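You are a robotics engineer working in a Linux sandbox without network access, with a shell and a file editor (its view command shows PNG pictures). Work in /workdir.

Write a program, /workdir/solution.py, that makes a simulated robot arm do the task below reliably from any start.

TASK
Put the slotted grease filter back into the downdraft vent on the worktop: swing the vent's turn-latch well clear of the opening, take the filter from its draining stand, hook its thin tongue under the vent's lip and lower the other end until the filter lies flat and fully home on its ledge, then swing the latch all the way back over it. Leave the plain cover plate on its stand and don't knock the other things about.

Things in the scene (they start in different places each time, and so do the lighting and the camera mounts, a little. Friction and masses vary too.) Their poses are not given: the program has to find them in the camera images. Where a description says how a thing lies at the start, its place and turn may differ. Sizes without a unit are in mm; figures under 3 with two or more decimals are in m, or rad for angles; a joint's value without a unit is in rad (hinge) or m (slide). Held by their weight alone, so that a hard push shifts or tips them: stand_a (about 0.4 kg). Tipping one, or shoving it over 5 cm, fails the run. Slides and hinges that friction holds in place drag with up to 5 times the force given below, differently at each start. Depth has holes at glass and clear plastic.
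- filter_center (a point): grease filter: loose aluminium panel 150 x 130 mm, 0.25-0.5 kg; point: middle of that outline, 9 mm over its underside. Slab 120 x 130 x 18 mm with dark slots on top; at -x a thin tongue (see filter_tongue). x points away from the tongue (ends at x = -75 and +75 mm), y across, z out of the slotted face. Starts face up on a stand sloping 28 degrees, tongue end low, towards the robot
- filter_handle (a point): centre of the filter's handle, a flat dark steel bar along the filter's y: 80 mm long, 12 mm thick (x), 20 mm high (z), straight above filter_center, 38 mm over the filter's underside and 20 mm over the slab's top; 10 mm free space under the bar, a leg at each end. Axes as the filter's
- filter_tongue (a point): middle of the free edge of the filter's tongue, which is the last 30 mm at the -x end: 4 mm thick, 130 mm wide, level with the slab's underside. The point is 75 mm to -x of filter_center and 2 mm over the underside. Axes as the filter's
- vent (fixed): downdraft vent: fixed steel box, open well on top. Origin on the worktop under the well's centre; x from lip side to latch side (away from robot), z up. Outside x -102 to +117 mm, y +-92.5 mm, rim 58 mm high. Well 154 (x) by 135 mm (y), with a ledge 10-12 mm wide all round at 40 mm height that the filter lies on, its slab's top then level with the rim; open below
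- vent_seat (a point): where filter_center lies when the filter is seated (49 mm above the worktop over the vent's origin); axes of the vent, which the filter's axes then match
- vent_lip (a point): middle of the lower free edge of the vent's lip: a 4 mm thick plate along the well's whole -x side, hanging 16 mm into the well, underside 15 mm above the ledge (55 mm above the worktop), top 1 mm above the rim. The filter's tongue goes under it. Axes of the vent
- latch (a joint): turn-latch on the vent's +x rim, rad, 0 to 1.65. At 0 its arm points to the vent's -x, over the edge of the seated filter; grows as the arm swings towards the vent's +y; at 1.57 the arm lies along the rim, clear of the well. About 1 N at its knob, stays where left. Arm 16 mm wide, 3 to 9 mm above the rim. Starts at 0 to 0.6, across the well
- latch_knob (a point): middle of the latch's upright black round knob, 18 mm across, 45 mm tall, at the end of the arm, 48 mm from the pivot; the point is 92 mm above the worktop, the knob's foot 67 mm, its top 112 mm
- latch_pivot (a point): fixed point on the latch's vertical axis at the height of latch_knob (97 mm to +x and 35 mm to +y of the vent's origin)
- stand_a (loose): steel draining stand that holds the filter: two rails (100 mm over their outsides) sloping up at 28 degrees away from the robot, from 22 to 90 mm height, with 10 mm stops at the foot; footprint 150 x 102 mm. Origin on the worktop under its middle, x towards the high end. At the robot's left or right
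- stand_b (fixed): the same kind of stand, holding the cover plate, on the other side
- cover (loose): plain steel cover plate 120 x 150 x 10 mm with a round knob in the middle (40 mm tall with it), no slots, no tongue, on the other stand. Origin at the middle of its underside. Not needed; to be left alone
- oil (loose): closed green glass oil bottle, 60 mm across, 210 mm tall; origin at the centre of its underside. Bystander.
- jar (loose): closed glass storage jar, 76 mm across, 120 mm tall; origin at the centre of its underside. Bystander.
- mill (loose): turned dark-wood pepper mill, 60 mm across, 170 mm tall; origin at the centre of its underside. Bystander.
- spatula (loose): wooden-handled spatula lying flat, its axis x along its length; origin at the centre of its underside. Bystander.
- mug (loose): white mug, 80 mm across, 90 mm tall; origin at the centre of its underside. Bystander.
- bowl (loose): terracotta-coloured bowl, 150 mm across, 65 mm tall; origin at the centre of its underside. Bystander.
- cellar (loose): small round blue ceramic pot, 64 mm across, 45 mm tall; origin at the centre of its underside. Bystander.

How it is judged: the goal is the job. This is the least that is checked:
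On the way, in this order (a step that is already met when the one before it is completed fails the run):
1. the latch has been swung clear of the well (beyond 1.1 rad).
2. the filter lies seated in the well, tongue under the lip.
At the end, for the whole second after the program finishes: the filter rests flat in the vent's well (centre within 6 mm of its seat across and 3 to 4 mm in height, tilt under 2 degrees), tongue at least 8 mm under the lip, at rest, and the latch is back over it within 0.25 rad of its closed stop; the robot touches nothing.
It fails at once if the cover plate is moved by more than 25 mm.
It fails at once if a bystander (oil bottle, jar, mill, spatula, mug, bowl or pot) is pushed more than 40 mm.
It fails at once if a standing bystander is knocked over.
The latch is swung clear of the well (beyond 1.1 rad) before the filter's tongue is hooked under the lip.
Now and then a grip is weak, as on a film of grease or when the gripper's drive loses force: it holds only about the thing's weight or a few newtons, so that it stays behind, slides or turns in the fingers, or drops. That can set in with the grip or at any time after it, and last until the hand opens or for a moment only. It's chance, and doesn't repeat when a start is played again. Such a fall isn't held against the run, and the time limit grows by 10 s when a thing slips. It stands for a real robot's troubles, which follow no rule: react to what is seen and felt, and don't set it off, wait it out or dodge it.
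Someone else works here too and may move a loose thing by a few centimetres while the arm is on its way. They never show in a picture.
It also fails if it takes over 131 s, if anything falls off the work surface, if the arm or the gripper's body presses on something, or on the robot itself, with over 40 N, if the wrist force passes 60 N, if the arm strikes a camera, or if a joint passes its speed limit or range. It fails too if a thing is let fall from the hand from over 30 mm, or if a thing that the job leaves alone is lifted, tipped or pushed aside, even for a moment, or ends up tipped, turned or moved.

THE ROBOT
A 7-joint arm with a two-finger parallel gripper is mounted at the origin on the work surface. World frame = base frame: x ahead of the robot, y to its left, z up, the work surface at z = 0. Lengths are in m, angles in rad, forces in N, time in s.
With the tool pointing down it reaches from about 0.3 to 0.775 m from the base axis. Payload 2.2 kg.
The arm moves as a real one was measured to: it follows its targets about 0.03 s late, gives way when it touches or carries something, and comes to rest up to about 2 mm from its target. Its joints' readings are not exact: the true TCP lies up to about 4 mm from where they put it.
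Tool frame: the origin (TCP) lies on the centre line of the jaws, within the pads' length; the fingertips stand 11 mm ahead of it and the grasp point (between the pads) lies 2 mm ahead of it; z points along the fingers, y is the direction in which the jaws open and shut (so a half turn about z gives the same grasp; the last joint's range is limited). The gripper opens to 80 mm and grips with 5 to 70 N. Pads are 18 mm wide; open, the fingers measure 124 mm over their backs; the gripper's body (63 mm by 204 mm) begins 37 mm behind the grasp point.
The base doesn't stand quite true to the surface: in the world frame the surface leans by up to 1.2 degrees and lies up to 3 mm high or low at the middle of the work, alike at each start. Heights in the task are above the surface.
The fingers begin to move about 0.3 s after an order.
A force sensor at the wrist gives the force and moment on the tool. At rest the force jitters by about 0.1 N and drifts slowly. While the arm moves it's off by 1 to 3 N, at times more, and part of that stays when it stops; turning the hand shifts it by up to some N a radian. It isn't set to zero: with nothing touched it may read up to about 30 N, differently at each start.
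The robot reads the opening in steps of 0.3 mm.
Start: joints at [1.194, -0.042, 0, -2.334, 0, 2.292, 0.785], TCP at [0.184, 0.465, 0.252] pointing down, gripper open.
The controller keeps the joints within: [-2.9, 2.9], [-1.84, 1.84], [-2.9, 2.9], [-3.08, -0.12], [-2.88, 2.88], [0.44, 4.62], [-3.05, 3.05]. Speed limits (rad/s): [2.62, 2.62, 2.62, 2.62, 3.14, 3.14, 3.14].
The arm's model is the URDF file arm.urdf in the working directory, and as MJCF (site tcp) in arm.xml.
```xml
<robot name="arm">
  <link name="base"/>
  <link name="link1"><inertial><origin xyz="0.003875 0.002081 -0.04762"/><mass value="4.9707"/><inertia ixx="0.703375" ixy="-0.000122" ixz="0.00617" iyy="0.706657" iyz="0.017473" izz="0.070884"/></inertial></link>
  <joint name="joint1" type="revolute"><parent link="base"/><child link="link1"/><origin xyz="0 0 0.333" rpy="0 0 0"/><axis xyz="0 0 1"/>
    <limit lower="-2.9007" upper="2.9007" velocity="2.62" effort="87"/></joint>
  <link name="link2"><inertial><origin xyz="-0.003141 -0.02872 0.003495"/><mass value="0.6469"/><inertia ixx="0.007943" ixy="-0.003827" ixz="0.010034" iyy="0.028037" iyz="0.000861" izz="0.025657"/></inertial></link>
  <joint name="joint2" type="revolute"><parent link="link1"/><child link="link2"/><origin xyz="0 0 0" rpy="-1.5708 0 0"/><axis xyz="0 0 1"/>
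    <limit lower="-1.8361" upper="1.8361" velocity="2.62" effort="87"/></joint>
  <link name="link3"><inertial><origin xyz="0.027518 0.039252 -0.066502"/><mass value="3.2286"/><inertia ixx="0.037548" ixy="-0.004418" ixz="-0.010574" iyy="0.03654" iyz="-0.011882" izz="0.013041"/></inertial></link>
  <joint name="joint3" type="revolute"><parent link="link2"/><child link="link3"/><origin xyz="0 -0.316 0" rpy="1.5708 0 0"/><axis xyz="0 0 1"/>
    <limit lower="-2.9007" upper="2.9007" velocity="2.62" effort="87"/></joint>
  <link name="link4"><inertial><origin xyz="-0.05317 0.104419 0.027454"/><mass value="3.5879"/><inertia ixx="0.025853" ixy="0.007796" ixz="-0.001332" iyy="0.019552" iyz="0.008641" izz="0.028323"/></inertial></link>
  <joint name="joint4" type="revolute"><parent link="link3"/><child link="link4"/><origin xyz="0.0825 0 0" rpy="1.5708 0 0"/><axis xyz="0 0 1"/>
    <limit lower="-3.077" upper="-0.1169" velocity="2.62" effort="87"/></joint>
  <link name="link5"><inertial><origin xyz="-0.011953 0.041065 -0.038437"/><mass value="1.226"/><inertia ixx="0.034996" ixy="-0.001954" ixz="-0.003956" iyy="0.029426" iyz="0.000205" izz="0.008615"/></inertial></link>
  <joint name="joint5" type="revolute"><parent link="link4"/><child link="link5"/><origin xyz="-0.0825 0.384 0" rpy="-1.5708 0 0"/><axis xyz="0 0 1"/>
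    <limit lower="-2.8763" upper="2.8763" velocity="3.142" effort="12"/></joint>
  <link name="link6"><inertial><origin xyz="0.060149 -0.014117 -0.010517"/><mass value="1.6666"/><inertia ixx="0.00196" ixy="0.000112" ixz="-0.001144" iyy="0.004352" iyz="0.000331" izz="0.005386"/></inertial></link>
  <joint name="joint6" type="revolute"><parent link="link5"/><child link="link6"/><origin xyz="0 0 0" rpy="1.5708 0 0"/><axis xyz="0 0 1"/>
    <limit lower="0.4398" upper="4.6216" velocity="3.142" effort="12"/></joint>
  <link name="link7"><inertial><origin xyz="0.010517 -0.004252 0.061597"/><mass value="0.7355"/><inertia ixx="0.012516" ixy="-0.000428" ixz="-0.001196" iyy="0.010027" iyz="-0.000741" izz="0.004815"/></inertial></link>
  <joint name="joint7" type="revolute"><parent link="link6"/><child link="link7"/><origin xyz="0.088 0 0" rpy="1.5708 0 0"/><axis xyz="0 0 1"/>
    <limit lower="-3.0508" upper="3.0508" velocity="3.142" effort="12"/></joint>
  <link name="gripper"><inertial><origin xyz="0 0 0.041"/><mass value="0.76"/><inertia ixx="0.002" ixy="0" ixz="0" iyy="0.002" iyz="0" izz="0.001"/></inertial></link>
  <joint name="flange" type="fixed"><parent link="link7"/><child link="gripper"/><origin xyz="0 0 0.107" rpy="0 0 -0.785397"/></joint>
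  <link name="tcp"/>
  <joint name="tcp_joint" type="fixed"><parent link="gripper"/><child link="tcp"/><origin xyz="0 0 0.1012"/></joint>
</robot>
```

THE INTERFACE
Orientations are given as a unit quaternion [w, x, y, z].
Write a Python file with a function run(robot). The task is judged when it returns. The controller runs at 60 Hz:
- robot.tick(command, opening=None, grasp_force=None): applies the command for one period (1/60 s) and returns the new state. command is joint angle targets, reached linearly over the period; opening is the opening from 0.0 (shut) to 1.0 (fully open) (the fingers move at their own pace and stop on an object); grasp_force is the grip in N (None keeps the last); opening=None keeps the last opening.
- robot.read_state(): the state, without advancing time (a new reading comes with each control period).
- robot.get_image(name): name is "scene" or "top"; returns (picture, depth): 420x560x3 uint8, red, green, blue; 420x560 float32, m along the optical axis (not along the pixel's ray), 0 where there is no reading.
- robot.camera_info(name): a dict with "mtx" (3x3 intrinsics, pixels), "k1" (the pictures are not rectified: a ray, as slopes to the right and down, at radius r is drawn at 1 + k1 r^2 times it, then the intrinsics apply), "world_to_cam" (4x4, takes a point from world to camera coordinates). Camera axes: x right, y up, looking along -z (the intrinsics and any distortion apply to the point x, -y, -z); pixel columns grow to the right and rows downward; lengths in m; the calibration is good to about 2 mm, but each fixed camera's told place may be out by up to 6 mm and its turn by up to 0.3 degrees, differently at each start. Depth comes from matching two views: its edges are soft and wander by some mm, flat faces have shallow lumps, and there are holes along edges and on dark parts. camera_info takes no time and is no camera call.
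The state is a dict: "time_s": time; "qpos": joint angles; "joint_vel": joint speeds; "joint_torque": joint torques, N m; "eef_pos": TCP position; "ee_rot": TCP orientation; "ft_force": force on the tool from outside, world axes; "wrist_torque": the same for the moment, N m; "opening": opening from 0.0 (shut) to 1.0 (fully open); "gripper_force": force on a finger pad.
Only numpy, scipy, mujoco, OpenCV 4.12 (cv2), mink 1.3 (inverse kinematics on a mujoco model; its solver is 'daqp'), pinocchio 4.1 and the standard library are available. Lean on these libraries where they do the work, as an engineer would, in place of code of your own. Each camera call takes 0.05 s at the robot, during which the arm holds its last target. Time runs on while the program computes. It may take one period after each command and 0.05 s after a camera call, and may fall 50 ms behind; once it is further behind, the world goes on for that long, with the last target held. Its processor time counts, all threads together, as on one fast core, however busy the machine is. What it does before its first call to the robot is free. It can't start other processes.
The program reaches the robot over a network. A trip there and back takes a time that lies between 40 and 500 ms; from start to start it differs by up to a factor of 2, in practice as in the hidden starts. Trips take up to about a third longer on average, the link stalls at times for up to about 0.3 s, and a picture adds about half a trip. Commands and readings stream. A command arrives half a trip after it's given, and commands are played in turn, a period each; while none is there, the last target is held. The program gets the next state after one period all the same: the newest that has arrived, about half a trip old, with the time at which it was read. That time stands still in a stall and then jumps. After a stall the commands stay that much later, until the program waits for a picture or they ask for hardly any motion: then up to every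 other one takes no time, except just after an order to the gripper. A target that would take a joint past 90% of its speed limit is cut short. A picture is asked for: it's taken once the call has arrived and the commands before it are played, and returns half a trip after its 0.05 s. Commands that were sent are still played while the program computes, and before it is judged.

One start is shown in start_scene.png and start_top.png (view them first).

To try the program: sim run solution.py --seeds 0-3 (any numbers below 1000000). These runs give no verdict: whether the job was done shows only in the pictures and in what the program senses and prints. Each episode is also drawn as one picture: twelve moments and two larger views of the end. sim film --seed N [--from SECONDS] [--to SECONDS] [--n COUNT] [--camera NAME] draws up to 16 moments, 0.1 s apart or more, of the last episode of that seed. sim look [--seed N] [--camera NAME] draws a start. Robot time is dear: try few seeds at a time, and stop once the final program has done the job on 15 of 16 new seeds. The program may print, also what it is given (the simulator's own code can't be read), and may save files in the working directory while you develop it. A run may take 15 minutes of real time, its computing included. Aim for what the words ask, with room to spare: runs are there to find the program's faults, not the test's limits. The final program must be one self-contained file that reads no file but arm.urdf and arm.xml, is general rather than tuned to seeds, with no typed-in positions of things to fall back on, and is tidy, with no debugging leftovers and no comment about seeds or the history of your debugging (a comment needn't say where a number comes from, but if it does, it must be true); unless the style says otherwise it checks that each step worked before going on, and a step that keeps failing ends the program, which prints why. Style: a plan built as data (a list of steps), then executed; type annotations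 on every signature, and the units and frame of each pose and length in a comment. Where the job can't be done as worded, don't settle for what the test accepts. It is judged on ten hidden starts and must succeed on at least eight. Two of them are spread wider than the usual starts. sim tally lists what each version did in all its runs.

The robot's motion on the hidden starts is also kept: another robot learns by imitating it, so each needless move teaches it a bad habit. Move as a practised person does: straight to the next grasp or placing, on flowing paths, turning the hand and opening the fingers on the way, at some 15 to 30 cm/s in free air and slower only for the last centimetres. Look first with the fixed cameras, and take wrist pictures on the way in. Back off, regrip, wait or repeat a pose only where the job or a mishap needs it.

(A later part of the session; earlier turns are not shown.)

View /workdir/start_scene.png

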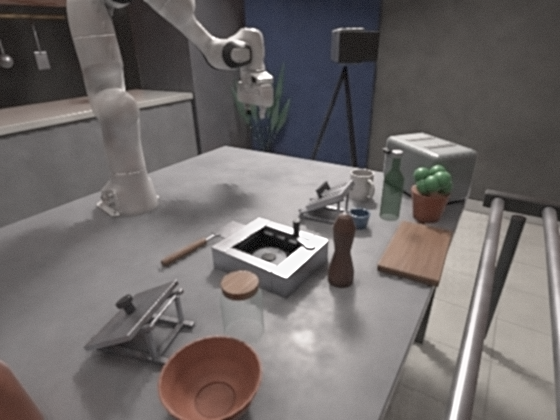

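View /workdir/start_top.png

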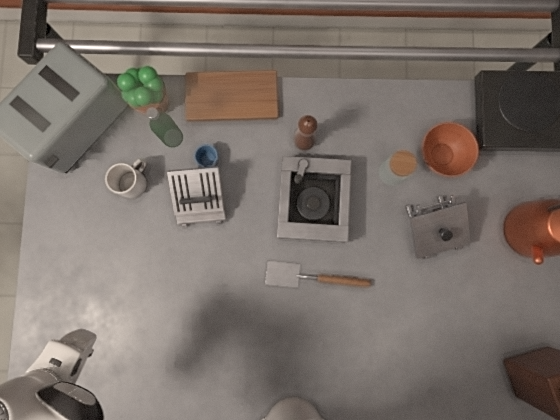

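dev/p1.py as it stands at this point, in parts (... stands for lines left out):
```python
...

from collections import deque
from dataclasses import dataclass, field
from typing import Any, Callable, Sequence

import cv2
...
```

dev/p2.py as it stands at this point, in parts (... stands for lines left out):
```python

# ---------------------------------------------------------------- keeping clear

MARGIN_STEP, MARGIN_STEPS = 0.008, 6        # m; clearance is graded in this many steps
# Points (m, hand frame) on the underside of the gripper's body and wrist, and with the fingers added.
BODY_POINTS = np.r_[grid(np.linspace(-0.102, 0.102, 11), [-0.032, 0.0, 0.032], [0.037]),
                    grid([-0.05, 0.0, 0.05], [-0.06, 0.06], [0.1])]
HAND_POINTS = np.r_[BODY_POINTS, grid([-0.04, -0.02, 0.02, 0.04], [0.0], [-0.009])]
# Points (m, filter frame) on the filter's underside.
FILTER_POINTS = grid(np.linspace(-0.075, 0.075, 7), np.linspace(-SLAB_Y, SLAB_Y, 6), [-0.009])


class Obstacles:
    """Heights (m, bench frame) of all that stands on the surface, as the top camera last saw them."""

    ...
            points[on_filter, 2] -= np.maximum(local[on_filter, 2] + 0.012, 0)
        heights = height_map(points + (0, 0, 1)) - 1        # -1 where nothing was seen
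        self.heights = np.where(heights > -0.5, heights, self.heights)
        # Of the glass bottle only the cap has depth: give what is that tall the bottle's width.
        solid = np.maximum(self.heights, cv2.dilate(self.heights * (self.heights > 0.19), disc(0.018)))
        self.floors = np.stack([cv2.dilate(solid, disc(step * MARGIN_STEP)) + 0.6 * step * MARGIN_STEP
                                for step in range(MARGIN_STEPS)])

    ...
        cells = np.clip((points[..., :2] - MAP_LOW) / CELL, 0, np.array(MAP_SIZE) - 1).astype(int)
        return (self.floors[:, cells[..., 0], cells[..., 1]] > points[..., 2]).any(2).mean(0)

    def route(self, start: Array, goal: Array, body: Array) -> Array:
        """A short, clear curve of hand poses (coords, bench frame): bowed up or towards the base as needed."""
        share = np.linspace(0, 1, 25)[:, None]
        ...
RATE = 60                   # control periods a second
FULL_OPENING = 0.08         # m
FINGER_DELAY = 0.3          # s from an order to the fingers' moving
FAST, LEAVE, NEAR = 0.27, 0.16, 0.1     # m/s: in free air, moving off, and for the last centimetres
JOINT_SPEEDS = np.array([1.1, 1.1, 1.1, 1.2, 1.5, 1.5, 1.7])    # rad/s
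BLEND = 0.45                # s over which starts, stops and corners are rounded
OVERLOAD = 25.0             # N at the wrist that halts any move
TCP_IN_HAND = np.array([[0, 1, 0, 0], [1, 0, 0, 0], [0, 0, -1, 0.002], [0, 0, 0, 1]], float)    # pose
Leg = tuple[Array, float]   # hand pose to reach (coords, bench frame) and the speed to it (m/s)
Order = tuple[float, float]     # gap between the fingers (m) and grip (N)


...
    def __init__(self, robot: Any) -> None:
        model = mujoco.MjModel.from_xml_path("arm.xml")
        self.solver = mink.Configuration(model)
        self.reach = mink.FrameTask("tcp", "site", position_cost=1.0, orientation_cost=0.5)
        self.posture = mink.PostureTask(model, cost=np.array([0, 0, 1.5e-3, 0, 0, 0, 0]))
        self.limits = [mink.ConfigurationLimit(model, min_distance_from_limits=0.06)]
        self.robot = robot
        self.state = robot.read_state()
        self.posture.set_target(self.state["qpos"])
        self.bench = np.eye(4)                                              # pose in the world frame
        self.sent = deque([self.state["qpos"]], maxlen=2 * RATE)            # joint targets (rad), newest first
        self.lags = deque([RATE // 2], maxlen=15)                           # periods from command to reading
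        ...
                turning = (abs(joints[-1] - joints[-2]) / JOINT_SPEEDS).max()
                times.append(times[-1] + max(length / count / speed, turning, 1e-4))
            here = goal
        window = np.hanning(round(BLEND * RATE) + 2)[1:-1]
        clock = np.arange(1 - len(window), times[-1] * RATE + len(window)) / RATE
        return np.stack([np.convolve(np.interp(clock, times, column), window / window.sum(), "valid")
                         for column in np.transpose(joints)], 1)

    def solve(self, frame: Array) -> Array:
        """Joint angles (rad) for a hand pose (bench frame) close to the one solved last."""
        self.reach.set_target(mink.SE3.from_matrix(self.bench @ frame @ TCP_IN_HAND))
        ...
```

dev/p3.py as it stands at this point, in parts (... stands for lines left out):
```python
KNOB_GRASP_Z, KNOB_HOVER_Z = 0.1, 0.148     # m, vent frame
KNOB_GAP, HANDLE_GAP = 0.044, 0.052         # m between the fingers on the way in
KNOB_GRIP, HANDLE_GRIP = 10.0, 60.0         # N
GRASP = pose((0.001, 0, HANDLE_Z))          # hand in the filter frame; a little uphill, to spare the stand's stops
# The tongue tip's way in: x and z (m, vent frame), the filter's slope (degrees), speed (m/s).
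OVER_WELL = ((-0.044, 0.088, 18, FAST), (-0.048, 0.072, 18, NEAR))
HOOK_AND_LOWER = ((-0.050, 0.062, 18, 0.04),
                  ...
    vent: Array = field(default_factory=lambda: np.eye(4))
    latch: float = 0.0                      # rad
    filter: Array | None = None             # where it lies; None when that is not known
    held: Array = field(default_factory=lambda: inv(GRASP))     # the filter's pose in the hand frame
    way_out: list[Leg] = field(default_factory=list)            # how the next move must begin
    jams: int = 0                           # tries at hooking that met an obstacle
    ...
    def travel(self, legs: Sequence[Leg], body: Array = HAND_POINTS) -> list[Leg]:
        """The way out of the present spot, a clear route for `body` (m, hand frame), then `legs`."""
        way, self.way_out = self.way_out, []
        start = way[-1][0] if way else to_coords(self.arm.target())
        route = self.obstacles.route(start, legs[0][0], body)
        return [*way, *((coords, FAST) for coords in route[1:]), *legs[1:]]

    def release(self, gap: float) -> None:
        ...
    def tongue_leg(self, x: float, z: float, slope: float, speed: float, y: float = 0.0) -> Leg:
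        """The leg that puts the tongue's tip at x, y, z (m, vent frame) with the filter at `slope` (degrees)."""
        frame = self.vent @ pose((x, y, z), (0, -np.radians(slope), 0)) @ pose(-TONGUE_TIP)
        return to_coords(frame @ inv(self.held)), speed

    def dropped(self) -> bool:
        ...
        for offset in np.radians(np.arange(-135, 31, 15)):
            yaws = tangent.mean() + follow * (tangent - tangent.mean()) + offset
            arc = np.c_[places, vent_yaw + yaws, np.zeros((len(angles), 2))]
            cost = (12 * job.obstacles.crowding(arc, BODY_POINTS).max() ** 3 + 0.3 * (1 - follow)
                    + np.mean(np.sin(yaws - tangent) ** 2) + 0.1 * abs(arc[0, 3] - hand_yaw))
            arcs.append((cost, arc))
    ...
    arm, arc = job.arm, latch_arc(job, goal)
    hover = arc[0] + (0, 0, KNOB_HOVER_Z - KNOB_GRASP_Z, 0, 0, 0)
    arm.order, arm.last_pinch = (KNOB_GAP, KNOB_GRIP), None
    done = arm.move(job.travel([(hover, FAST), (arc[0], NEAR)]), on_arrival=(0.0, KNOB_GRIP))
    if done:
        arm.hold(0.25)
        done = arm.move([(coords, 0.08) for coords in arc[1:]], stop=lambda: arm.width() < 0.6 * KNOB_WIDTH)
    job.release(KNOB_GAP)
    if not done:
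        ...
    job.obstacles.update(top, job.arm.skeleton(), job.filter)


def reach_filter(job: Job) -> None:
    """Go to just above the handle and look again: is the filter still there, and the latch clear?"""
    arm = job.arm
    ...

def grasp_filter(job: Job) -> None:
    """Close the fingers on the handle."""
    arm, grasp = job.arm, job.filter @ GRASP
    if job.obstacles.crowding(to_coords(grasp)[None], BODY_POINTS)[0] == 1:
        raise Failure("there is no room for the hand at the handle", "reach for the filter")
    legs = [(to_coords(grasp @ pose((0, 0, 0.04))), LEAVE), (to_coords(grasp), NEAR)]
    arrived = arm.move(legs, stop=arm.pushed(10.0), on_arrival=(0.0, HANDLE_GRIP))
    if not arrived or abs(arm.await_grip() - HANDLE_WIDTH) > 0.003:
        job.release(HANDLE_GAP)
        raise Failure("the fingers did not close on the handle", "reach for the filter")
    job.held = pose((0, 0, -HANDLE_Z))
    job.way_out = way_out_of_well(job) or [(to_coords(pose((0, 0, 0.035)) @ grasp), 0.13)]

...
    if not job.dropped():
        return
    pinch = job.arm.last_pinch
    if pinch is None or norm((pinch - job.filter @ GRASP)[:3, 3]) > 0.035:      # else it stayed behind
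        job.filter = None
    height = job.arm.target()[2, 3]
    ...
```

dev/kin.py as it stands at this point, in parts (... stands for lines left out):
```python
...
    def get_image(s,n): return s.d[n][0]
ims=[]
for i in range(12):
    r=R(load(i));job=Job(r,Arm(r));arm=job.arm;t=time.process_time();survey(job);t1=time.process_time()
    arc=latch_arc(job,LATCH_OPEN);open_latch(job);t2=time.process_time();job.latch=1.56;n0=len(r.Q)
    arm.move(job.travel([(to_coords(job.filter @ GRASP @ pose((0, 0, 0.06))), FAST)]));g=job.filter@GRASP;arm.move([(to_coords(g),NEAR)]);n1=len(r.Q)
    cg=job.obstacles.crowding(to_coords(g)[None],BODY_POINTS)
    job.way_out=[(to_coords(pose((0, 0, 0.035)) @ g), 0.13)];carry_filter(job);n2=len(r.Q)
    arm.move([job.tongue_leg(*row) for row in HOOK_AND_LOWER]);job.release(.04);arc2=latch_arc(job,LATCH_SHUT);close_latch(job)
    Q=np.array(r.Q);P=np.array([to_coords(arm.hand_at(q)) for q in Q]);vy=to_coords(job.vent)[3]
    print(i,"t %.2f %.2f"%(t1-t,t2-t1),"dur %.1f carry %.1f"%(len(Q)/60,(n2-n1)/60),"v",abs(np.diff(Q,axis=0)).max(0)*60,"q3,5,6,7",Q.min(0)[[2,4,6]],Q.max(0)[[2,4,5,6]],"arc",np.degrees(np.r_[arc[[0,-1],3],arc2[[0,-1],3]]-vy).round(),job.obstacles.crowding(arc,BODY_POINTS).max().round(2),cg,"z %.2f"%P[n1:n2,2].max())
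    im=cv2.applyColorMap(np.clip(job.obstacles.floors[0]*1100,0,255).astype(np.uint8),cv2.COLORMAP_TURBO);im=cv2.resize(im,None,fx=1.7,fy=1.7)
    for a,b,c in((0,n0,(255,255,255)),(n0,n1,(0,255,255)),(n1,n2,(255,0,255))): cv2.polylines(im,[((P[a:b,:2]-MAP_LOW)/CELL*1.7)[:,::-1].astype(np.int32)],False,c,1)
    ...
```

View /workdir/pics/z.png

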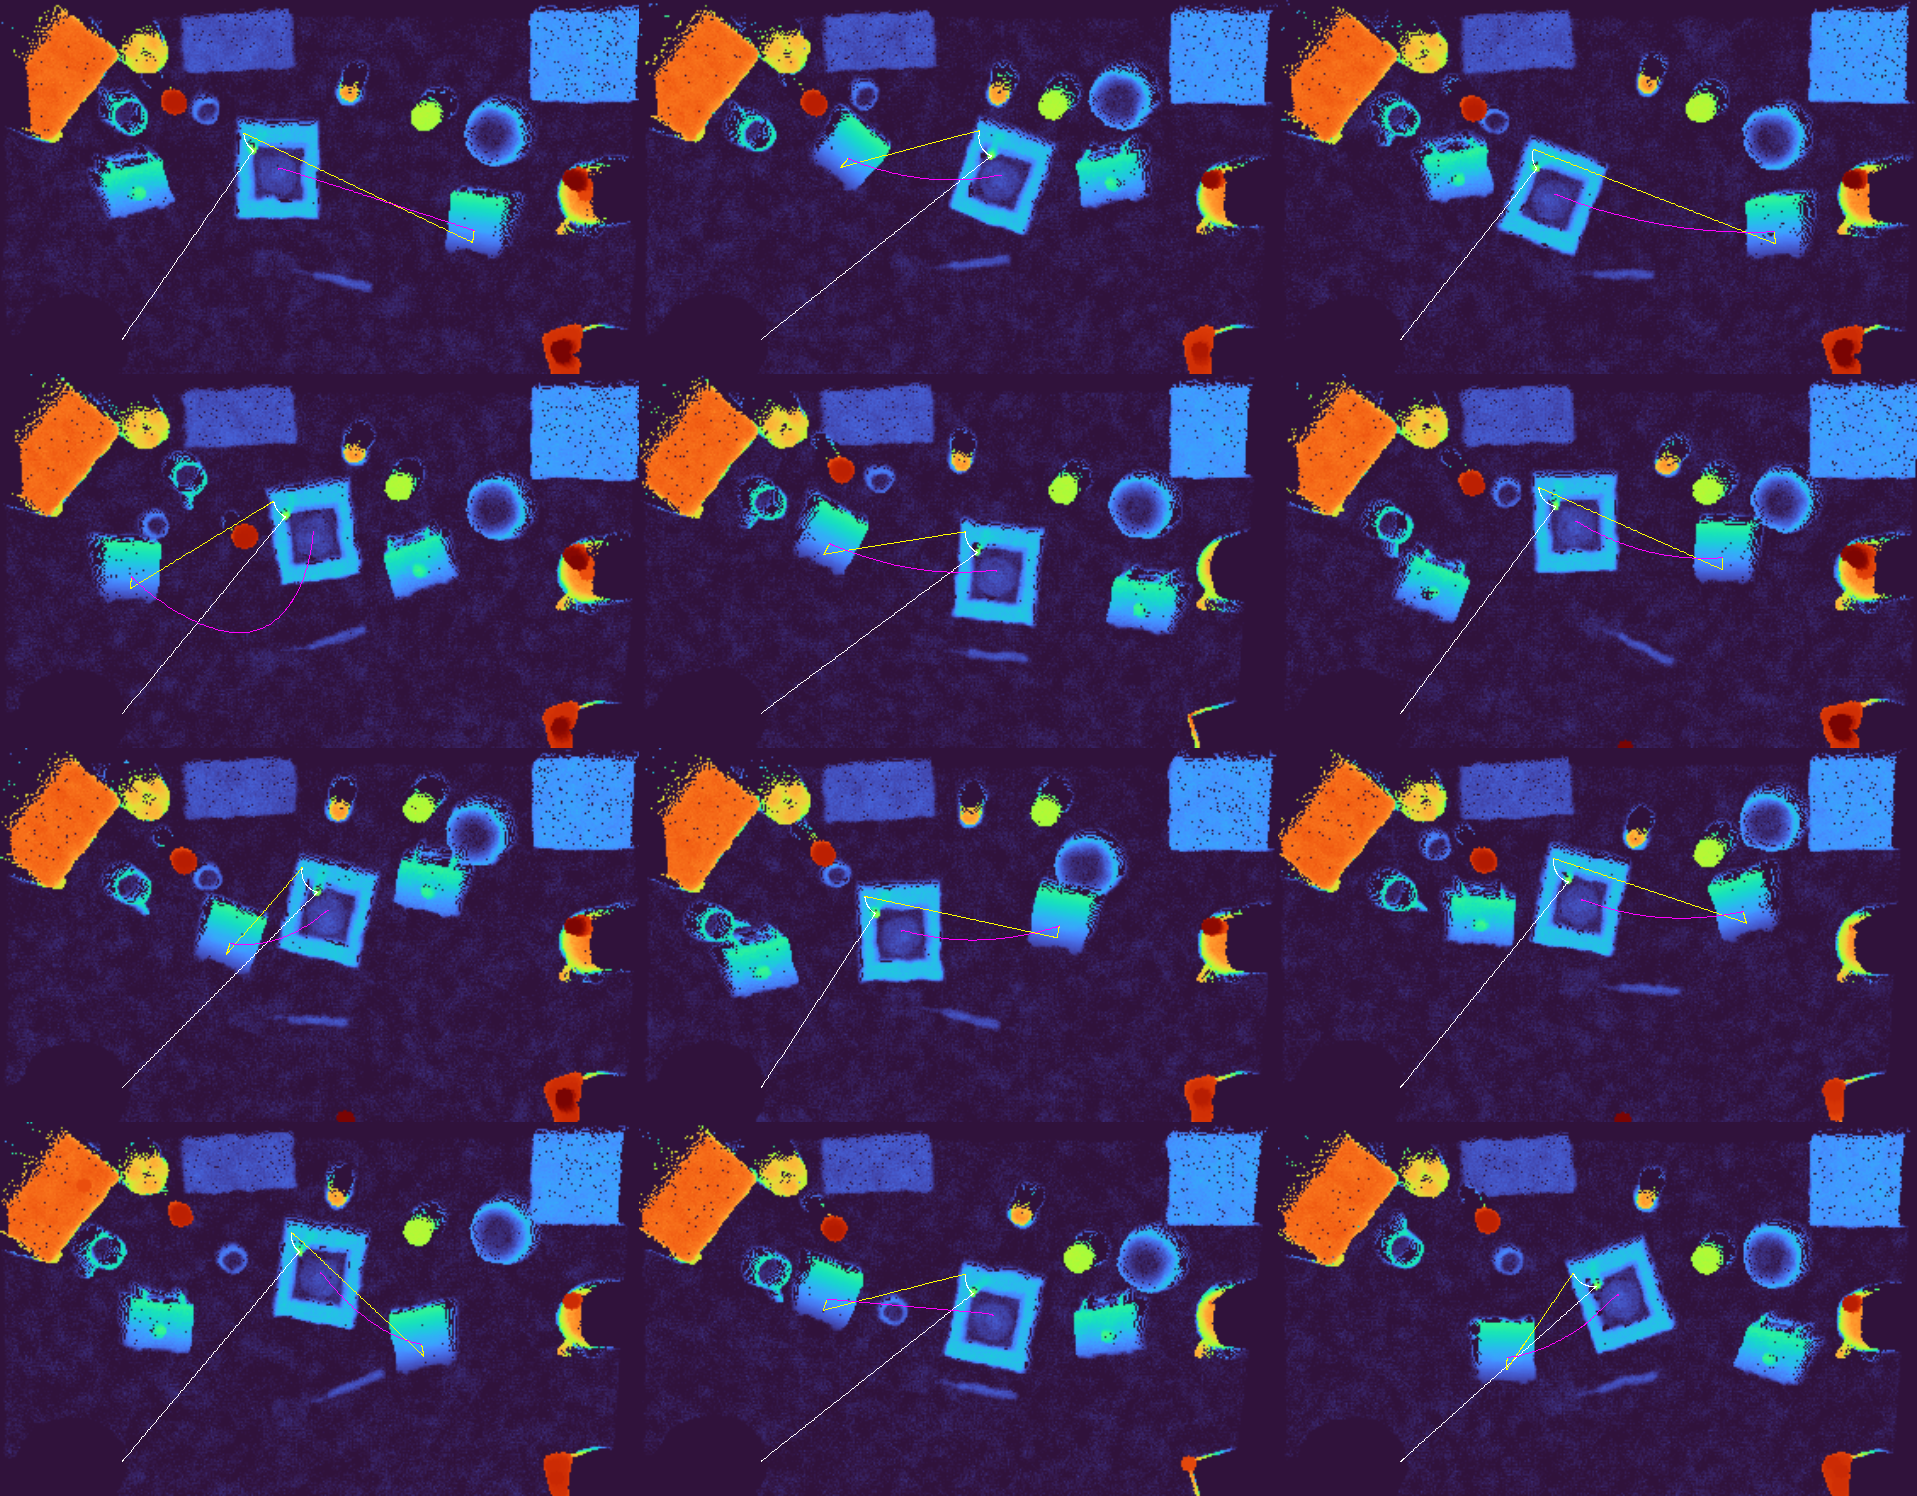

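```bash
cd /workdir; python - <<'E'
def rep(a,b):
    global s
    assert s.count(a)==1,a
    s=s.replace(a,b)
s=open("dev/p1.py").read()
rep("from typing import Any, Callable, Sequence","from typing import Any, Callable, NamedTuple, Sequence")
open("dev/p1.py","w").write(s)
s=open("dev/p2.py").read()
rep("grid([-0.05, 0.0, 0.05], [-0.06, 0.06], [0.1])]","grid([-0.02, 0.0, 0.02], [-0.046, 0.046], [0.1])]")
rep('''give what is that tall the bottle's width.
        solid = np.maximum(self.heights, cv2.dilate(self.heights * (self.heights > 0.19), disc(0.018)))''','''add its body, up to the shoulder, under what is that tall.
        solid = np.maximum(self.heights, 0.16 * cv2.dilate((self.heights > 0.19).astype(np.float32), disc(0.02)))''')
rep("+ 0.6 * step","+ 0.5 * step")
a=s.index("    def route(");b=s.index("def disc(")
s=s[:a]+'''    def route(self, start: Array, goal: Array, body: Array) -> Leg:
        """A short, low and clear leg between hand poses (coords, bench frame), bent up or towards the base."""
        inward = -(start[:2] + goal[:2]) / norm(start[:2] + goal[:2])

        def cost(leg: Leg) -> float:
            path = leg.path(start, 32)
            length = norm(np.diff(path[:, :3], axis=0), axis=1).sum()       # m
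            cramped = max(0.36 - norm(path[:, :2], axis=1).min(), 0)        # m too near the base
            return length + 1.2 * leg.bend[2] + 20 * cramped + 0.4 * (self.crowding(path, body) ** 4).sum()

        return min((Leg(goal, FAST, (*bow * inward, lift)) for bow in (-0.04, 0, 0.03, 0.06, 0.1, 0.15, 0.2)
                    for lift in (0, 0.02, 0.04, 0.07, 0.1, 0.14, 0.19)), key=cost)


'''+s[b:]
rep('''class Obstacles:''','''class Leg(NamedTuple):
    """One stretch of the hand's path."""
    goal: Array                             # hand coords, bench frame
    speed: float                            # m/s
    bend: Sequence[float] = (0, 0, 0)       # m, bench frame: how far its middle lies off the straight line

    def path(self, start: Array, count: int) -> Array:
        """Hand coords (bench frame) from `start` to the goal in `count` steps."""
        share = np.linspace(0, 1, count + 1)[:, None]
        return start + share * (self.goal - start) + np.sin(np.pi * share).clip(0) ** 0.8 * (*self.bend, 0, 0, 0)


class Obstacles:''')
rep('''Leg = tuple[Array, float]   # hand pose to reach (coords, bench frame) and the speed to it (m/s)
''','''# How much each joint minds leaving the plain posture: the elbow and the forearm stay unrolled.
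PLAINNESS = np.array([0, 0, 2.0, 0, 0.7, 0, 0])
''')
rep("mink.PostureTask(model, cost=np.array([0, 0, 1.5e-3, 0, 0, 0, 0]))","mink.PostureTask(model, cost=0.0)")
rep('''        self.posture.set_target(self.state["qpos"])
''','')
a=s.index("    def plan(");b=s.index("        window = np.hanning")
s=s[:a]+'''    def solve(self, frame: Array, seed: Array, posture: Array, weights: Array, rounds: int) -> tuple[Array, float]:
        """Joint angles (rad) near `seed` for a hand pose (bench frame), drawn to `posture`; and the pose error."""
        self.solver.update(seed)
        self.reach.set_target(mink.SE3.from_matrix(self.bench @ frame @ TCP_IN_HAND))
        self.posture.set_target(posture)
        self.posture.set_cost(weights)
        for _ in range(rounds):
            step = mink.solve_ik(self.solver, [self.reach, self.posture], 1.0, "daqp", damping=1e-4, limits=self.limits)
            self.solver.integrate_inplace(step / max(1.0, norm(step) / 0.4), 1.0)
            if norm(step) < 2e-3:
                break
        return self.solver.q, float(norm(self.reach.compute_error(self.solver)))

    def plain_joints(self, frame: Array, seed: Array | None = None) -> tuple[Array, float]:
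        """The plainest joint angles (rad) for a hand pose (bench frame), and the pose error left."""
        if seed is None:
            bearing = np.arctan2(frame[1, 3], frame[0, 3])
            yaw = (to_coords(frame)[3] - bearing + 1.25 * np.pi) % (2 * np.pi) - 1.25 * np.pi
            seed = np.array([bearing, 0.3, 0, -2.1, 0, 2.5, np.clip(-np.pi / 4 - yaw, -2.9, 2.9)])
        return self.solve(frame, seed, np.zeros(7), 0.006 * PLAINNESS, 30)

    def plan(self, legs: Sequence[Leg]) -> Array:
        """Joint angles (rad) for each control period along `legs`, smoothed into one flowing move."""
        here = to_coords(self.target())
        joints, times = [self.sent[0]], [0.0]
        for leg in legs:
            distance = norm((leg.goal - here)[:3]) + norm(leg.bend)
            first = joints[-1]
            last, error = self.plain_joints(from_coords(leg.goal), first if distance < 0.07 else None)
            if error > 0.03:
                raise Failure("the way leads out of the arm's reach")
            count = int(distance / 0.015) + 1
            path = leg.path(here, count)
            for index in range(1, count + 1):
                # Leaning on the even blend of the end postures carries the wrist calmly past its singularity.
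                blend = first + (last - first) * index / count
                joints.append(last if index == count else self.solve(
                    from_coords(path[index]), joints[-1] + (last - first) / count, blend, np.full(7, 0.06), 3)[0])
                turning = (abs(joints[-1] - joints[-2]) / JOINT_SPEEDS).max()
                times.append(times[-1] + max(norm((path[index] - path[index - 1])[:3]) / leg.speed, turning, 1e-4))
            here = leg.goal
'''+s[b:]
a=s.index("    def solve(self, frame: Array) -> Array");b=s.index("    def move(")
s=s[:a]+s[b:]
rep("position_cost=1.0, orientation_cost=0.5","position_cost=3.0, orientation_cost=0.5")
rep('''FAST, LEAVE, NEAR = 0.27, 0.16, 0.1     # m/s: in free air, moving off, and for the last centimetres
''','')
rep('''MARGIN_STEP, MARGIN_STEPS =''','''FAST, LEAVE, NEAR = 0.27, 0.16, 0.1         # m/s: in free air, moving off, and for the last centimetres
MARGIN_STEP, MARGIN_STEPS =''')
open("dev/p2.py","w").write(s)

s=open("dev/p3.py").read()
rep('''        start = way[-1][0] if way else to_coords(self.arm.target())
        route = self.obstacles.route(start, legs[0][0], body)
        return [*way, *((coords, FAST) for coords in route[1:]), *legs[1:]]''','''        start = way[-1].goal if way else to_coords(self.arm.target())
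        return [*way, self.obstacles.route(start, legs[0].goal, body), *legs[1:]]''')
rep("return to_coords(frame @ inv(self.held)), speed","return Leg(to_coords(frame @ inv(self.held)), speed)")
s=s.replace("[(to_coords(","[Leg(to_coords(").replace("[(hover","[Leg(hover").replace(" (arc[0], NEAR)"," Leg(arc[0], NEAR)").replace("[(coords, 0.08)","[Leg(coords, 0.08)").replace("[(aside","[Leg(aside").replace(" (to_coords(grasp), NEAR)"," Leg(to_coords(grasp), NEAR)")
rep("BODY_POINTS).max() ** 3","BODY_POINTS).max() ** 4")
rep('''GRASP = pose((0.001, 0, HANDLE_Z))          # hand in the filter frame; a little uphill, to spare the stand's stops
''','''UPHILL = 0.001                              # m along the filter's x: grasp so as not to push on the stand's stops
''')
rep("field(default_factory=lambda: inv(GRASP))     #","field(default_factory=lambda: np.eye(4))      #")
rep('''def reach_filter(''','''def choose_grasp(job: Job) -> Array:
    """The hand's pose at the handle (filter frame), rolled about the jaws' axis if wrist or neighbours need it."""
    def cost(roll: float) -> float:
        hand = job.filter @ pose((0, 0, HANDLE_Z), (roll, 0, 0))
        joints, error = job.arm.plain_joints(hand)
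        crowding = job.obstacles.crowding(to_coords(hand)[None], BODY_POINTS)[0]
        return norm(PLAINNESS * joints) ** 2 + (4 * roll) ** 2 + (50 * error) ** 2 + 8 * crowding ** 4

    rough = min(np.radians(np.arange(-24, 25, 8)), key=cost)
    return pose((0, 0, HANDLE_Z), (min(rough + np.radians([-4, -2, 0, 2, 4]), key=cost), 0, 0))


def reach_filter(''')
rep('''    if not arm.move(job.travel([Leg(to_coords(job.filter @ GRASP @ pose((0, 0, 0.06))), FAST)])):''','''    above = job.filter @ pose((0, 0, 0.06)) @ choose_grasp(job)
    if not arm.move(job.travel([Leg(to_coords(above), FAST)])):''')
rep('''    arm, grasp = job.arm, job.filter @ GRASP
''','''    arm, hold = job.arm, choose_grasp(job)
    grasp, above = (job.filter @ pose((UPHILL, 0, height)) @ hold for height in (0, 0.04))
''')
rep("Leg(to_coords(grasp @ pose((0, 0, 0.04))), LEAVE)","Leg(to_coords(above), LEAVE)")
rep("job.held = pose((0, 0, -HANDLE_Z))","job.held = inv(hold)")
rep("norm((pinch - job.filter @ GRASP)[:3, 3])","norm((pinch @ job.held - job.filter)[:3, 3])")
open("dev/p3.py","w").write(s)

s=open("dev/kin.py").read()
rep("arm.move(job.travel([(to_coords(job.filter @ GRASP @ pose((0, 0, 0.06))), FAST)]));g=job.filter@GRASP;arm.move([(to_coords(g),NEAR)])","t3=time.process_time();h=choose_grasp(job);t3=time.process_time()-t3;job.held=inv(h);arm.move(job.travel([Leg(to_coords(job.filter @ pose((0, 0, 0.06))@h), FAST)]));g=job.filter@h;arm.move([Leg(to_coords(g),NEAR)]);eg=to_coords(inv(g)@arm.target())*1e3")
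rep("[(to_coords(pose((0, 0, 0.035))","[Leg(to_coords(pose((0, 0, 0.035))")
rep("HOOK_AND_LOWER]);","HOOK_AND_LOWER]);ee=to_coords(inv(vent_seat(job))@arm.target()@job.held)*1e3;")
rep("ims=[]","ims=[]\nvent_seat=lambda j:j.vent@pose((0,0,SEAT_Z))")
rep('''"z %.2f"%P[n1:n2,2].max())''','''"z %.2f"%P[n1:n2,2].max(),"\\n    roll %.0f t %.2f"%(np.degrees(to_coords(h)[5]),t3),eg,ee,"carry pitch/roll",np.degrees(P[n1:n2,4:].min(0)),np.degrees(P[n1:n2,4:].max(0)),"acc",abs(np.diff(Q,2,axis=0)).max()*3600)''')
rep("survey(job);t1","survey(job);job.filter[:2,3]*=float(sys.argv[1]);job.vent[:2,3]*=float(sys.argv[2]);t1")
open("dev/kin.py","w").write(s)
E
export OMP_NUM_THREADS=1; python dev/kin.py .88 .88 | cut -c1-200;echo; python dev/kin.py 1.1 1.08 | cut -c1-200;echo; python dev/kin.py 1 1
```

```text
0 t 0.22 0.04 dur 18.5 carry 3.2 v [1.07 0.52 1.1  0.93 1.5  0.65 1.7 ] q3,5,6,7 [-0.6  -0.85 -2.99] [0.07 1.95 3.3  0.79] arc [59.  1.  1. 92.] 0.0 [0.] z 0.15 
    roll -8 t 0.02 [ 0.15 -0.05  0.04 -0.99  3.03  1.97] [ 0.5   0.   -2.5  -0.    0.02  0.03] carry pitch/roll [-27.98  -8.  ] [-17.86  -2.79] acc 7.285714285713141
1 t 0.20 0.04 dur 17.2 carry 2.1 v [0.69 0.53 0.18 0.94 0.96 0.6  1.7 ] q3,5,6,7 [-0.09 -0.88 -2.18] [0.01 0.01 3.04 1.15] arc [87.  1.  1. 92.] 0.17 [0.] z 0.15 
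    roll -2 t 0.01 [ 0.    0.    0.   -0.    0.1  -0.07] [ 0.5   0.   -2.5  -0.    0.    0.01] carry pitch/roll [-28.2   -2.42] [-17.99  -1.79] acc 8.290129835525184
2 t 0.19 0.04 dur 18.0 carry 2.9 v [0.64 0.52 0.31 1.   1.49 0.56 1.7 ] q3,5,6,7 [-0.07 -0.91 -2.71] [0.13 1.15 3.2  0.79] arc [59.  1.  1. 92.] 0.0 [0.] z 0.15 
    roll 4 t 0.02 [ 0.   -0.01  0.01  0.    0.17  0.12] [ 0.5  -0.   -2.5  -0.   -0.01 -0.04] carry pitch/roll [-28.14   0.35] [-17.98   4.63] acc 7.25622015207934
3 t 0.19 0.03 dur 18.1 carry 2.6 v [0.73 0.67 0.26 1.1  1.33 0.62 1.7 ] q3,5,6,7 [-0.1  -1.07 -0.88] [0.03 0.01 3.09 0.99] arc [-1. -1.  1.  1.] 0.83 [0.] z 0.15 
    roll -2 t 0.02 [ 0.    0.01  0.    0.    0.18 -0.09] [ 0.5   0.   -2.5   0.   -0.    0.01] carry pitch/roll [-28.1   -2.62] [-18.    -0.59] acc 4.923250868192497
4 t 0.19 0.04 dur 17.1 carry 2.3 v [0.72 0.48 0.16 0.73 1.17 0.61 1.7 ] q3,5,6,7 [-0.1  -0.97 -2.37] [0.02 0.01 3.17 1.11] arc [72.  1.  1. 92.] 0.0 [0.] z 0.15 
    roll -2 t 0.02 [ 0.    0.    0.   -0.    0.13 -0.08] [ 0.5   0.   -2.5  -0.    0.    0.02] carry pitch/roll [-28.19  -2.6 ] [-18.   -0.8] acc 8.285561457286184
5 t 0.19 0.04 dur 17.2 carry 2.1 v [1.04 0.47 0.49 0.9  0.63 0.68 1.7 ] q3,5,6,7 [-0.08 -0.68 -2.29] [0.32 0.   3.41 0.79] arc [79.  1.  1. 92.] 0.0 [0.] z 0.14 
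    roll -8 t 0.02 [-0.    0.01 -0.   -0.    0.   -0.21] [ 0.5   0.   -2.5  -0.    0.01  0.03] carry pitch/roll [-28.2  -8. ] [-17.99  -6.71] acc 7.285714285716338
6 t 0.21 0.04 dur 16.5 carry 1.7 v [0.56 0.56 0.2  1.04 1.34 0.87 1.7 ] q3,5,6,7 [-0.08 -1.33 -2.13] [0.05 0.   2.98 1.21] arc [91.  1.  1. 92.] 0.0 [0.] z 0.14 
    roll -4 t 0.02 [ 0.01  0.01  0.01  0.    0.2  -0.16] [ 0.5   0.   -2.5  -0.    0.01  0.02] carry pitch/roll [-28.17  -4.3 ] [-17.99  -3.99] acc 8.434039137043028
7 t 0.19 0.04 dur 16.6 carry 2.1 v [0.81 0.46 0.39 0.89 0.88 0.62 1.7 ] q3,5,6,7 [-0.07 -0.69 -2.13] [0.24 0.   3.41 0.79] arc [60.  1.  1. 92.] 0.0 [0.] z 0.16 
    roll -2 t 0.02 [-0.    0.   -0.   -0.   -0.02 -0.15] [ 0.5   0.   -2.5  -0.    0.    0.01] carry pitch/roll [-28.11  -2.01] [-17.99  -1.73] acc 7.285714285711542
8 t 0.21 0.04 dur 17.6 carry 2.3 v [0.72 0.57 0.44 1.05 1.15 0.64 1.7 ] q3,5,6,7 [-0.09 -0.27 -2.55] [0.19 1.01 3.08 0.79] arc [86.  1.  1. 92.] 0.0 [0.] z 0.15 
    roll 2 t 0.02 [ 0.   -0.    0.   -0.    0.17  0.08] [ 0.5  -0.   -2.5  -0.   -0.   -0.01] carry pitch/roll [-28.15   0.96] [-18.     2.42] acc 7.2857142857147394
9 t 0.19 0.04 dur 19.0 carry 3.2 v [1.1  0.81 1.1  1.05 1.5  0.83 1.7 ] q3,5,6,7 [-1.13 -0.74 -2.99] [0.04 1.98 3.27 0.79] arc [64.  1.  1. 92.] 0.0 [0.] z 0.14 
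    roll -8 t 0.02 [ 0.11 -0.02 -0.04 -1.1   2.2   1.05] [ 0.5   0.   -2.5  -0.    0.02  0.03] carry pitch/roll [-28.05  -8.  ] [-17.97  -3.77] acc 7.2857142857171375
10 t 0.20 0.04 dur 16.9 carry 2.2 v [0.7  0.5  0.16 0.86 1.16 0.62 1.7 ] q3,5,6,7 [-0.1  -1.08 -2.29] [0.03 0.01 3.13 1.09] arc [63.  1.  1. 92.] 0.0 [0.] z 0.15 
    roll -2 t 0.02 [ 0.    0.01  0.   -0.    0.17 -0.1 ] [ 0.5   0.   -2.5  -0.    0.    0.02] carry pitch/roll [-28.17  -2.48] [-17.99  -1.36] acc 9.020028654626211
11 t 0.21 0.04 dur 18.9 carry 3.4 v [1.04 0.56 1.06 1.08 1.5  1.09 1.7 ] q3,5,6,7 [-0.07 -2.45 -2.72] [0.54 0.82 3.38 1.99] arc [82.  1.  1. 92.] 0.0 [0.] z 0.15 
    roll 8 t 0.02 [ 0.02  0.03  0.02 -0.    0.29 -0.81] [ 0.5  -0.   -2.5   0.    0.02 -0.02] carry pitch/roll [-28.19  -1.99] [-16.83   8.  ] acc 7.285714285716338

0 t 0.22 0.04 dur 19.0 carry 3.2 v [0.67 0.73 0.24 1.18 0.68 0.66 1.7 ] q3,5,6,7 [-0.13 -0.06 -2.33] [0.1  1.05 2.93 0.79] arc [59.  1.  1. 92.] 0.0 [0.] z 0.23 
    roll 2 t 0.02 [ 0.01 -0.01  0.    0.    0.25  0.05] [ 0.5  -0.   -2.5  -0.   -0.   -0.01] carry pitch/roll [-28.15   2.  ] [-18.     2.64] acc 7.285714285711542
1 t 0.20 0.04 dur 19.1 carry 3.0 v [0.61 0.8  0.22 1.19 1.03 0.63 1.7 ] q3,5,6,7 [-0.1  -0.72 -2.19] [0.06 0.29 2.94 0.94] arc [87.  1.  1. 92.] 1.0 [0.33] z 0.24 
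    roll 8 t 0.02 [ 0.    0.    0.   -0.    0.11 -0.04] [ 0.5  -0.   -2.5   0.    0.   -0.03] carry pitch/roll [-28.2    7.37] [-18.   8.] acc 7.632665614637446
2 t 0.19 0.04 dur 19.0 carry 3.2 v [0.73 0.66 0.3  1.15 1.13 0.49 1.7 ] q3,5,6,7 [-0.14 -0.57 -2.4 ] [0.1  0.85 2.97 0.79] arc [ 44. -14. -14.  77.] 0.17 [0.] z 0.21 
    roll 0 t 0.02 [ 0.   -0.    0.    0.    0.15  0.04] [ 0.5  0.  -2.5 -0.   0.   0. ] carry pitch/roll [-28.13  -0.37] [-17.99   0.54] acc 7.266656920464065
3 t 0.19 0.04 dur 19.1 carry 3.5 v [0.56 0.79 0.21 1.18 0.67 0.65 1.7 ] q3,5,6,7 [-0.11 -0.7  -2.08] [0.06 0.09 2.87 0.79] arc [73. 16. 24. 69.] 0.0 [0.] z 0.23 
    roll 0 t 0.02 [ 0.   0.   0.  -0.   0.1 -0. ] [ 0.5  0.  -2.5  0.  -0.   0. ] carry pitch/roll [-28.1   -0.34] [-18.   0.] acc 7.285714285713141
4 t 0.19 0.04 dur 18.3 carry 3.0 v [0.68 0.79 0.18 1.07 0.7  0.63 1.7 ] q3,5,6,7 [-0.09 -0.74 -1.85] [0.01 0.   3.03 0.79] arc [ 27. -44.  61.  61.] 0.33 [0.33] z 0.21 
    roll -2 t 0.02 [ 0.    0.    0.   -0.    0.08 -0.02] [ 0.5   0.   -2.5  -0.    0.    0.01] carry pitch/roll [-28.19  -2.56] [-18.    -1.59] acc 7.2857142857147394
5 t 0.19 0.04 dur 18.5 carry 2.6 v [0.75 0.7  0.39 1.2  0.82 0.77 1.7 ] q3,5,6,7 [-0.12 -0.13 -2.3 ] [0.15 0.7  3.02 0.79] arc [79.  1.  1. 92.] 0.17 [0.] z 0.18 
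    roll -2 t 0.02 [ 0.01 -0.    0.    0.    0.23 -0.07] [ 0.5   0.   -2.5  -0.    0.    0.01] carry pitch/roll [-28.16  -2.  ] [-18.    -1.31] acc 7.28571428571394
6 t 0.19 0.04 dur 17.7 carry 2.3 v [0.67 0.75 0.32 1.2  1.07 0.94 1.7 ] q3,5,6,7 [-0.09 -1.02 -2.41] [0.09 0.   2.87 0.89] arc [106.  16.  16. 107.] 0.17 [0.] z 0.20 
    roll -2 t 0.02 [ 0.01  0.    0.   -0.    0.19 -0.06] [ 0.5   0.   -2.5  -0.    0.    0.01] carry pitch/roll [-28.16  -2.26] [-18.  -2.] acc 7.285714285716338
7 t 0.21 0.04 dur 17.7 carry 2.7 v [0.94 0.71 0.59 1.13 0.54 0.59 1.12] q3,5,6,7 [-0.14 -0.35 -1.26] [0.12 0.28 3.16 0.79] arc [ -0. -30. -21.  24.] 0.17 [0.] z 0.21 
    roll -2 t 0.02 [ 0.    0.   -0.    0.    0.06 -0.15] [ 0.5   0.   -2.5  -0.    0.    0.01] carry pitch/roll [-28.1   -2.09] [-18.    -1.39] acc 5.129385642055517
8 t 0.19 0.04 dur 19.1 carry 3.0 v [0.61 0.79 0.2  1.2  1.03 0.74 1.7 ] q3,5,6,7 [-0.08 -0.22 -2.17] [0.12 0.62 2.91 0.79] arc [86.  1.  1. 92.] 0.0 [0.] z 0.21 
    roll 0 t 0.02 [ 0.   -0.    0.    0.    0.09  0.  ] [ 0.5  0.  -2.5 -0.  -0.   0. ] carry pitch/roll [-28.15  -0.16] [-18.     0.41] acc 7.2857142857147394
9 t 0.20 0.04 dur 18.3 carry 2.5 v [0.76 0.74 0.38 1.2  1.13 0.81 1.7 ] q3,5,6,7 [-0.16 -0.05 -2.58] [0.07 1.21 2.91 0.79] arc [64.  1.  1. 92.] 0.0 [0.] z 0.21 
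    roll 2 t 0.02 [ 0.01 -0.01  0.01  0.    0.24  0.11] [ 0.5  -0.   -2.5  -0.   -0.   -0.01] carry pitch/roll [-28.17   2.  ] [-18.     2.67] acc 7.285714285717937
10 t 0.22 0.04 dur 18.2 carry 3.0 v [0.64 0.76 0.19 0.98 0.69 0.64 1.7 ] q3,5,6,7 [-0.1  -0.76 -2.3 ] [0.03 0.01 3.02 0.79] arc [63.  1.  1. 92.] 0.0 [0.5] z 0.21 
    roll 0 t 0.02 [ 0.    0.    0.   -0.    0.11 -0.02] [ 0.5  0.  -2.5 -0.  -0.   0. ] carry pitch/roll [-28.16  -0.4 ] [-18.     0.23] acc 7.28571428571394
11 t 0.19 0.04 dur 18.6 carry 3.0 v [1.09 0.77 0.8  1.14 1.5  1.   1.7 ] q3,5,6,7 [-0.26 -1.96 -2.74] [0.38 0.56 3.2  1.46] arc [82.  1.  1. 92.] 0.0 [0.] z 0.24 
    roll 8 t 0.02 [ 0.03  0.02  0.01 -0.    0.59 -0.53] [ 0.5  -0.   -2.5   0.    0.01 -0.01] carry pitch/roll [-30.58   2.88] [-18.     8.15] acc 7.285714285713141

0 t 0.22 0.04 dur 18.2 carry 2.8 v [1.01 0.61 0.55 0.99 1.13 0.6  1.7 ] q3,5,6,7 [-0.07 -0.88 -2.18] [0.4  0.01 3.39 0.79] arc [59.  1.  1. 92.] 0.0 [0.] z 0.15 
    roll -10 t 0.02 [-0.    0.01 -0.   -0.    0.01 -0.28] [ 0.5   0.   -2.5  -0.    0.02  0.03] carry pitch/roll [-28.17 -10.  ] [-17.99  -6.14] acc 7.285714285715539
1 t 0.20 0.04 dur 18.0 carry 2.3 v [0.58 0.7  0.22 1.06 0.71 0.75 1.7 ] q3,5,6,7 [-0.08 -0.74 -2.24] [0.07 0.   2.96 1.  ] arc [95. 52. 61. 61.] 0.33 [0.] z 0.18 
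    roll -2 t 0.02 [ 0.    0.    0.   -0.    0.08 -0.04] [ 0.5   0.   -2.5  -0.    0.    0.01] carry pitch/roll [-28.2   -2.36] [-18.    -1.93] acc 7.207759599641239
2 t 0.19 0.04 dur 18.3 carry 2.9 v [0.7  0.59 0.35 1.08 1.22 0.55 1.7 ] q3,5,6,7 [-0.09 -0.65 -2.55] [0.15 1.   3.09 0.79] arc [59.  1.  1. 92.] 0.0 [0.] z 0.16 
    roll 2 t 0.02 [ 0.   -0.    0.   -0.    0.17  0.08] [ 0.5  -0.   -2.5  -0.   -0.   -0.01] carry pitch/roll [-28.13   0.68] [-17.99   2.45] acc 7.2595544181002225
3 t 0.19 0.04 dur 19.1 carry 3.3 v [0.88 0.82 0.27 0.92 1.33 0.63 1.7 ] q3,5,6,7 [-0.14 -1.03 -1.65] [0.02 0.11 3.15 0.79] arc [44. 15. 46. 46.] 0.33 [0.] z 0.15 
    roll 0 t 0.02 [ 0.    0.    0.   -0.    0.15 -0.03] [ 0.5  0.  -2.5  0.  -0.   0. ] carry pitch/roll [-28.1   -0.84] [-18.     1.87] acc 6.1395612686689915
4 t 0.19 0.04 dur 17.5 carry 2.4 v [0.65 0.57 0.24 0.8  0.98 0.62 1.7 ] q3,5,6,7 [-0.12 -0.8  -2.38] [0.02 0.   3.09 0.93] arc [72.  1.  1. 92.] 0.0 [0.] z 0.16 
    roll -2 t 0.02 [ 0.    0.    0.    0.    0.11 -0.04] [ 0.5   0.   -2.5  -0.    0.    0.01] carry pitch/roll [-28.19  -2.41] [-18.    -1.33] acc 7.285714285715539
5 t 0.18 0.04 dur 17.7 carry 2.2 v [1.06 0.66 0.71 1.11 0.95 0.74 1.7 ] q3,5,6,7 [-0.07 -0.46 -2.3 ] [0.31 0.4  3.27 0.79] arc [79.  1.  1. 92.] 0.0 [0.] z 0.16 
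    roll -8 t 0.02 [ 0.    0.01 -0.    0.    0.09 -0.3 ] [ 0.5   0.   -2.5  -0.    0.01  0.02] carry pitch/roll [-28.16  -8.01] [-18.    -6.78] acc 7.28571428571394
6 t 0.19 0.04 dur 16.9 carry 1.9 v [0.63 0.66 0.24 1.13 1.3  0.84 1.7 ] q3,5,6,7 [-0.07 -1.2  -2.4 ] [0.06 0.   2.94 1.06] arc [ 76. -14.  16. 107.] 0.17 [0.] z 0.18 
    roll -2 t 0.02 [ 0.01  0.01  0.01 -0.    0.21 -0.12] [ 0.5   0.   -2.5  -0.    0.    0.01] carry pitch/roll [-28.17  -2.22] [-18.  -2.] acc 7.2857142857171375
7 t 0.22 0.04 dur 17.2 carry 2.3 v [1.01 0.57 0.62 1.03 0.62 0.6  1.7 ] q3,5,6,7 [-0.11 -0.55 -1.61] [0.12 0.05 3.28 0.79] arc [ 30. -29. -29.  62.] 0.17 [0.] z 0.18 
    roll -4 t 0.02 [ 0.    0.   -0.    0.    0.01 -0.1 ] [ 0.5   0.   -2.5  -0.    0.01  0.02] carry pitch/roll [-28.1  -4. ] [-17.99  -3.08] acc 7.285714285712741
8 t 0.20 0.04 dur 18.1 carry 2.4 v [0.67 0.73 0.25 1.19 0.98 0.66 1.7 ] q3,5,6,7 [-0.1  -0.27 -2.34] [0.11 0.79 2.92 0.79] arc [86.  1.  1. 92.] 0.0 [0.] z 0.18 
    roll 0 t 0.02 [ 0.   -0.    0.    0.    0.14  0.03] [ 0.5  0.  -2.5 -0.  -0.   0. ] carry pitch/roll [-28.15  -0.1 ] [-18.     0.26] acc 7.285714285712341
9 t 0.23 0.04 dur 18.5 carry 3.0 v [1.1  0.66 1.1  1.18 1.5  0.82 1.7 ] q3,5,6,7 [-0.69 -0.6  -2.99] [0.02 1.89 3.18 0.79] arc [64.  1.  1. 92.] 0.17 [0.] z 0.18 
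    roll -10 t 0.02 [ 0.18 -0.06  0.04 -1.39  3.56  2.29] [ 0.5   0.   -2.5  -0.    0.01  0.02] carry pitch/roll [-27.98 -10.  ] [-18.    -6.53] acc 7.2857142857147394
10 t 0.20 0.04 dur 17.4 carry 2.4 v [0.63 0.6  0.16 0.85 0.84 0.61 1.7 ] q3,5,6,7 [-0.08 -0.88 -2.3 ] [0.03 0.   3.07 0.89] arc [63.  1.  1. 92.] 0.0 [0.] z 0.18 
    roll -2 t 0.02 [ 0.    0.    0.   -0.    0.14 -0.05] [ 0.5   0.   -2.5  -0.    0.    0.01] carry pitch/roll [-28.16  -2.24] [-18.    -1.74] acc 7.285714285715539
11 t 0.21 0.04 dur 18.3 carry 2.9 v [0.63 0.6  0.7  1.11 1.5  1.03 1.7 ] q3,5,6,7 [-0.04 -2.07 -2.73] [0.31 0.62 3.25 1.6 ] arc [82.  1.  1. 92.] 0.0 [0.] z 0.18 
    roll 6 t 0.02 [ 0.02  0.02  0.02 -0.    0.46 -0.55] [ 0.5  -0.   -2.5   0.    0.01 -0.01] carry pitch/roll [-28.18  -1.12] [-17.99   6.  ] acc 7.2857142857147394
```

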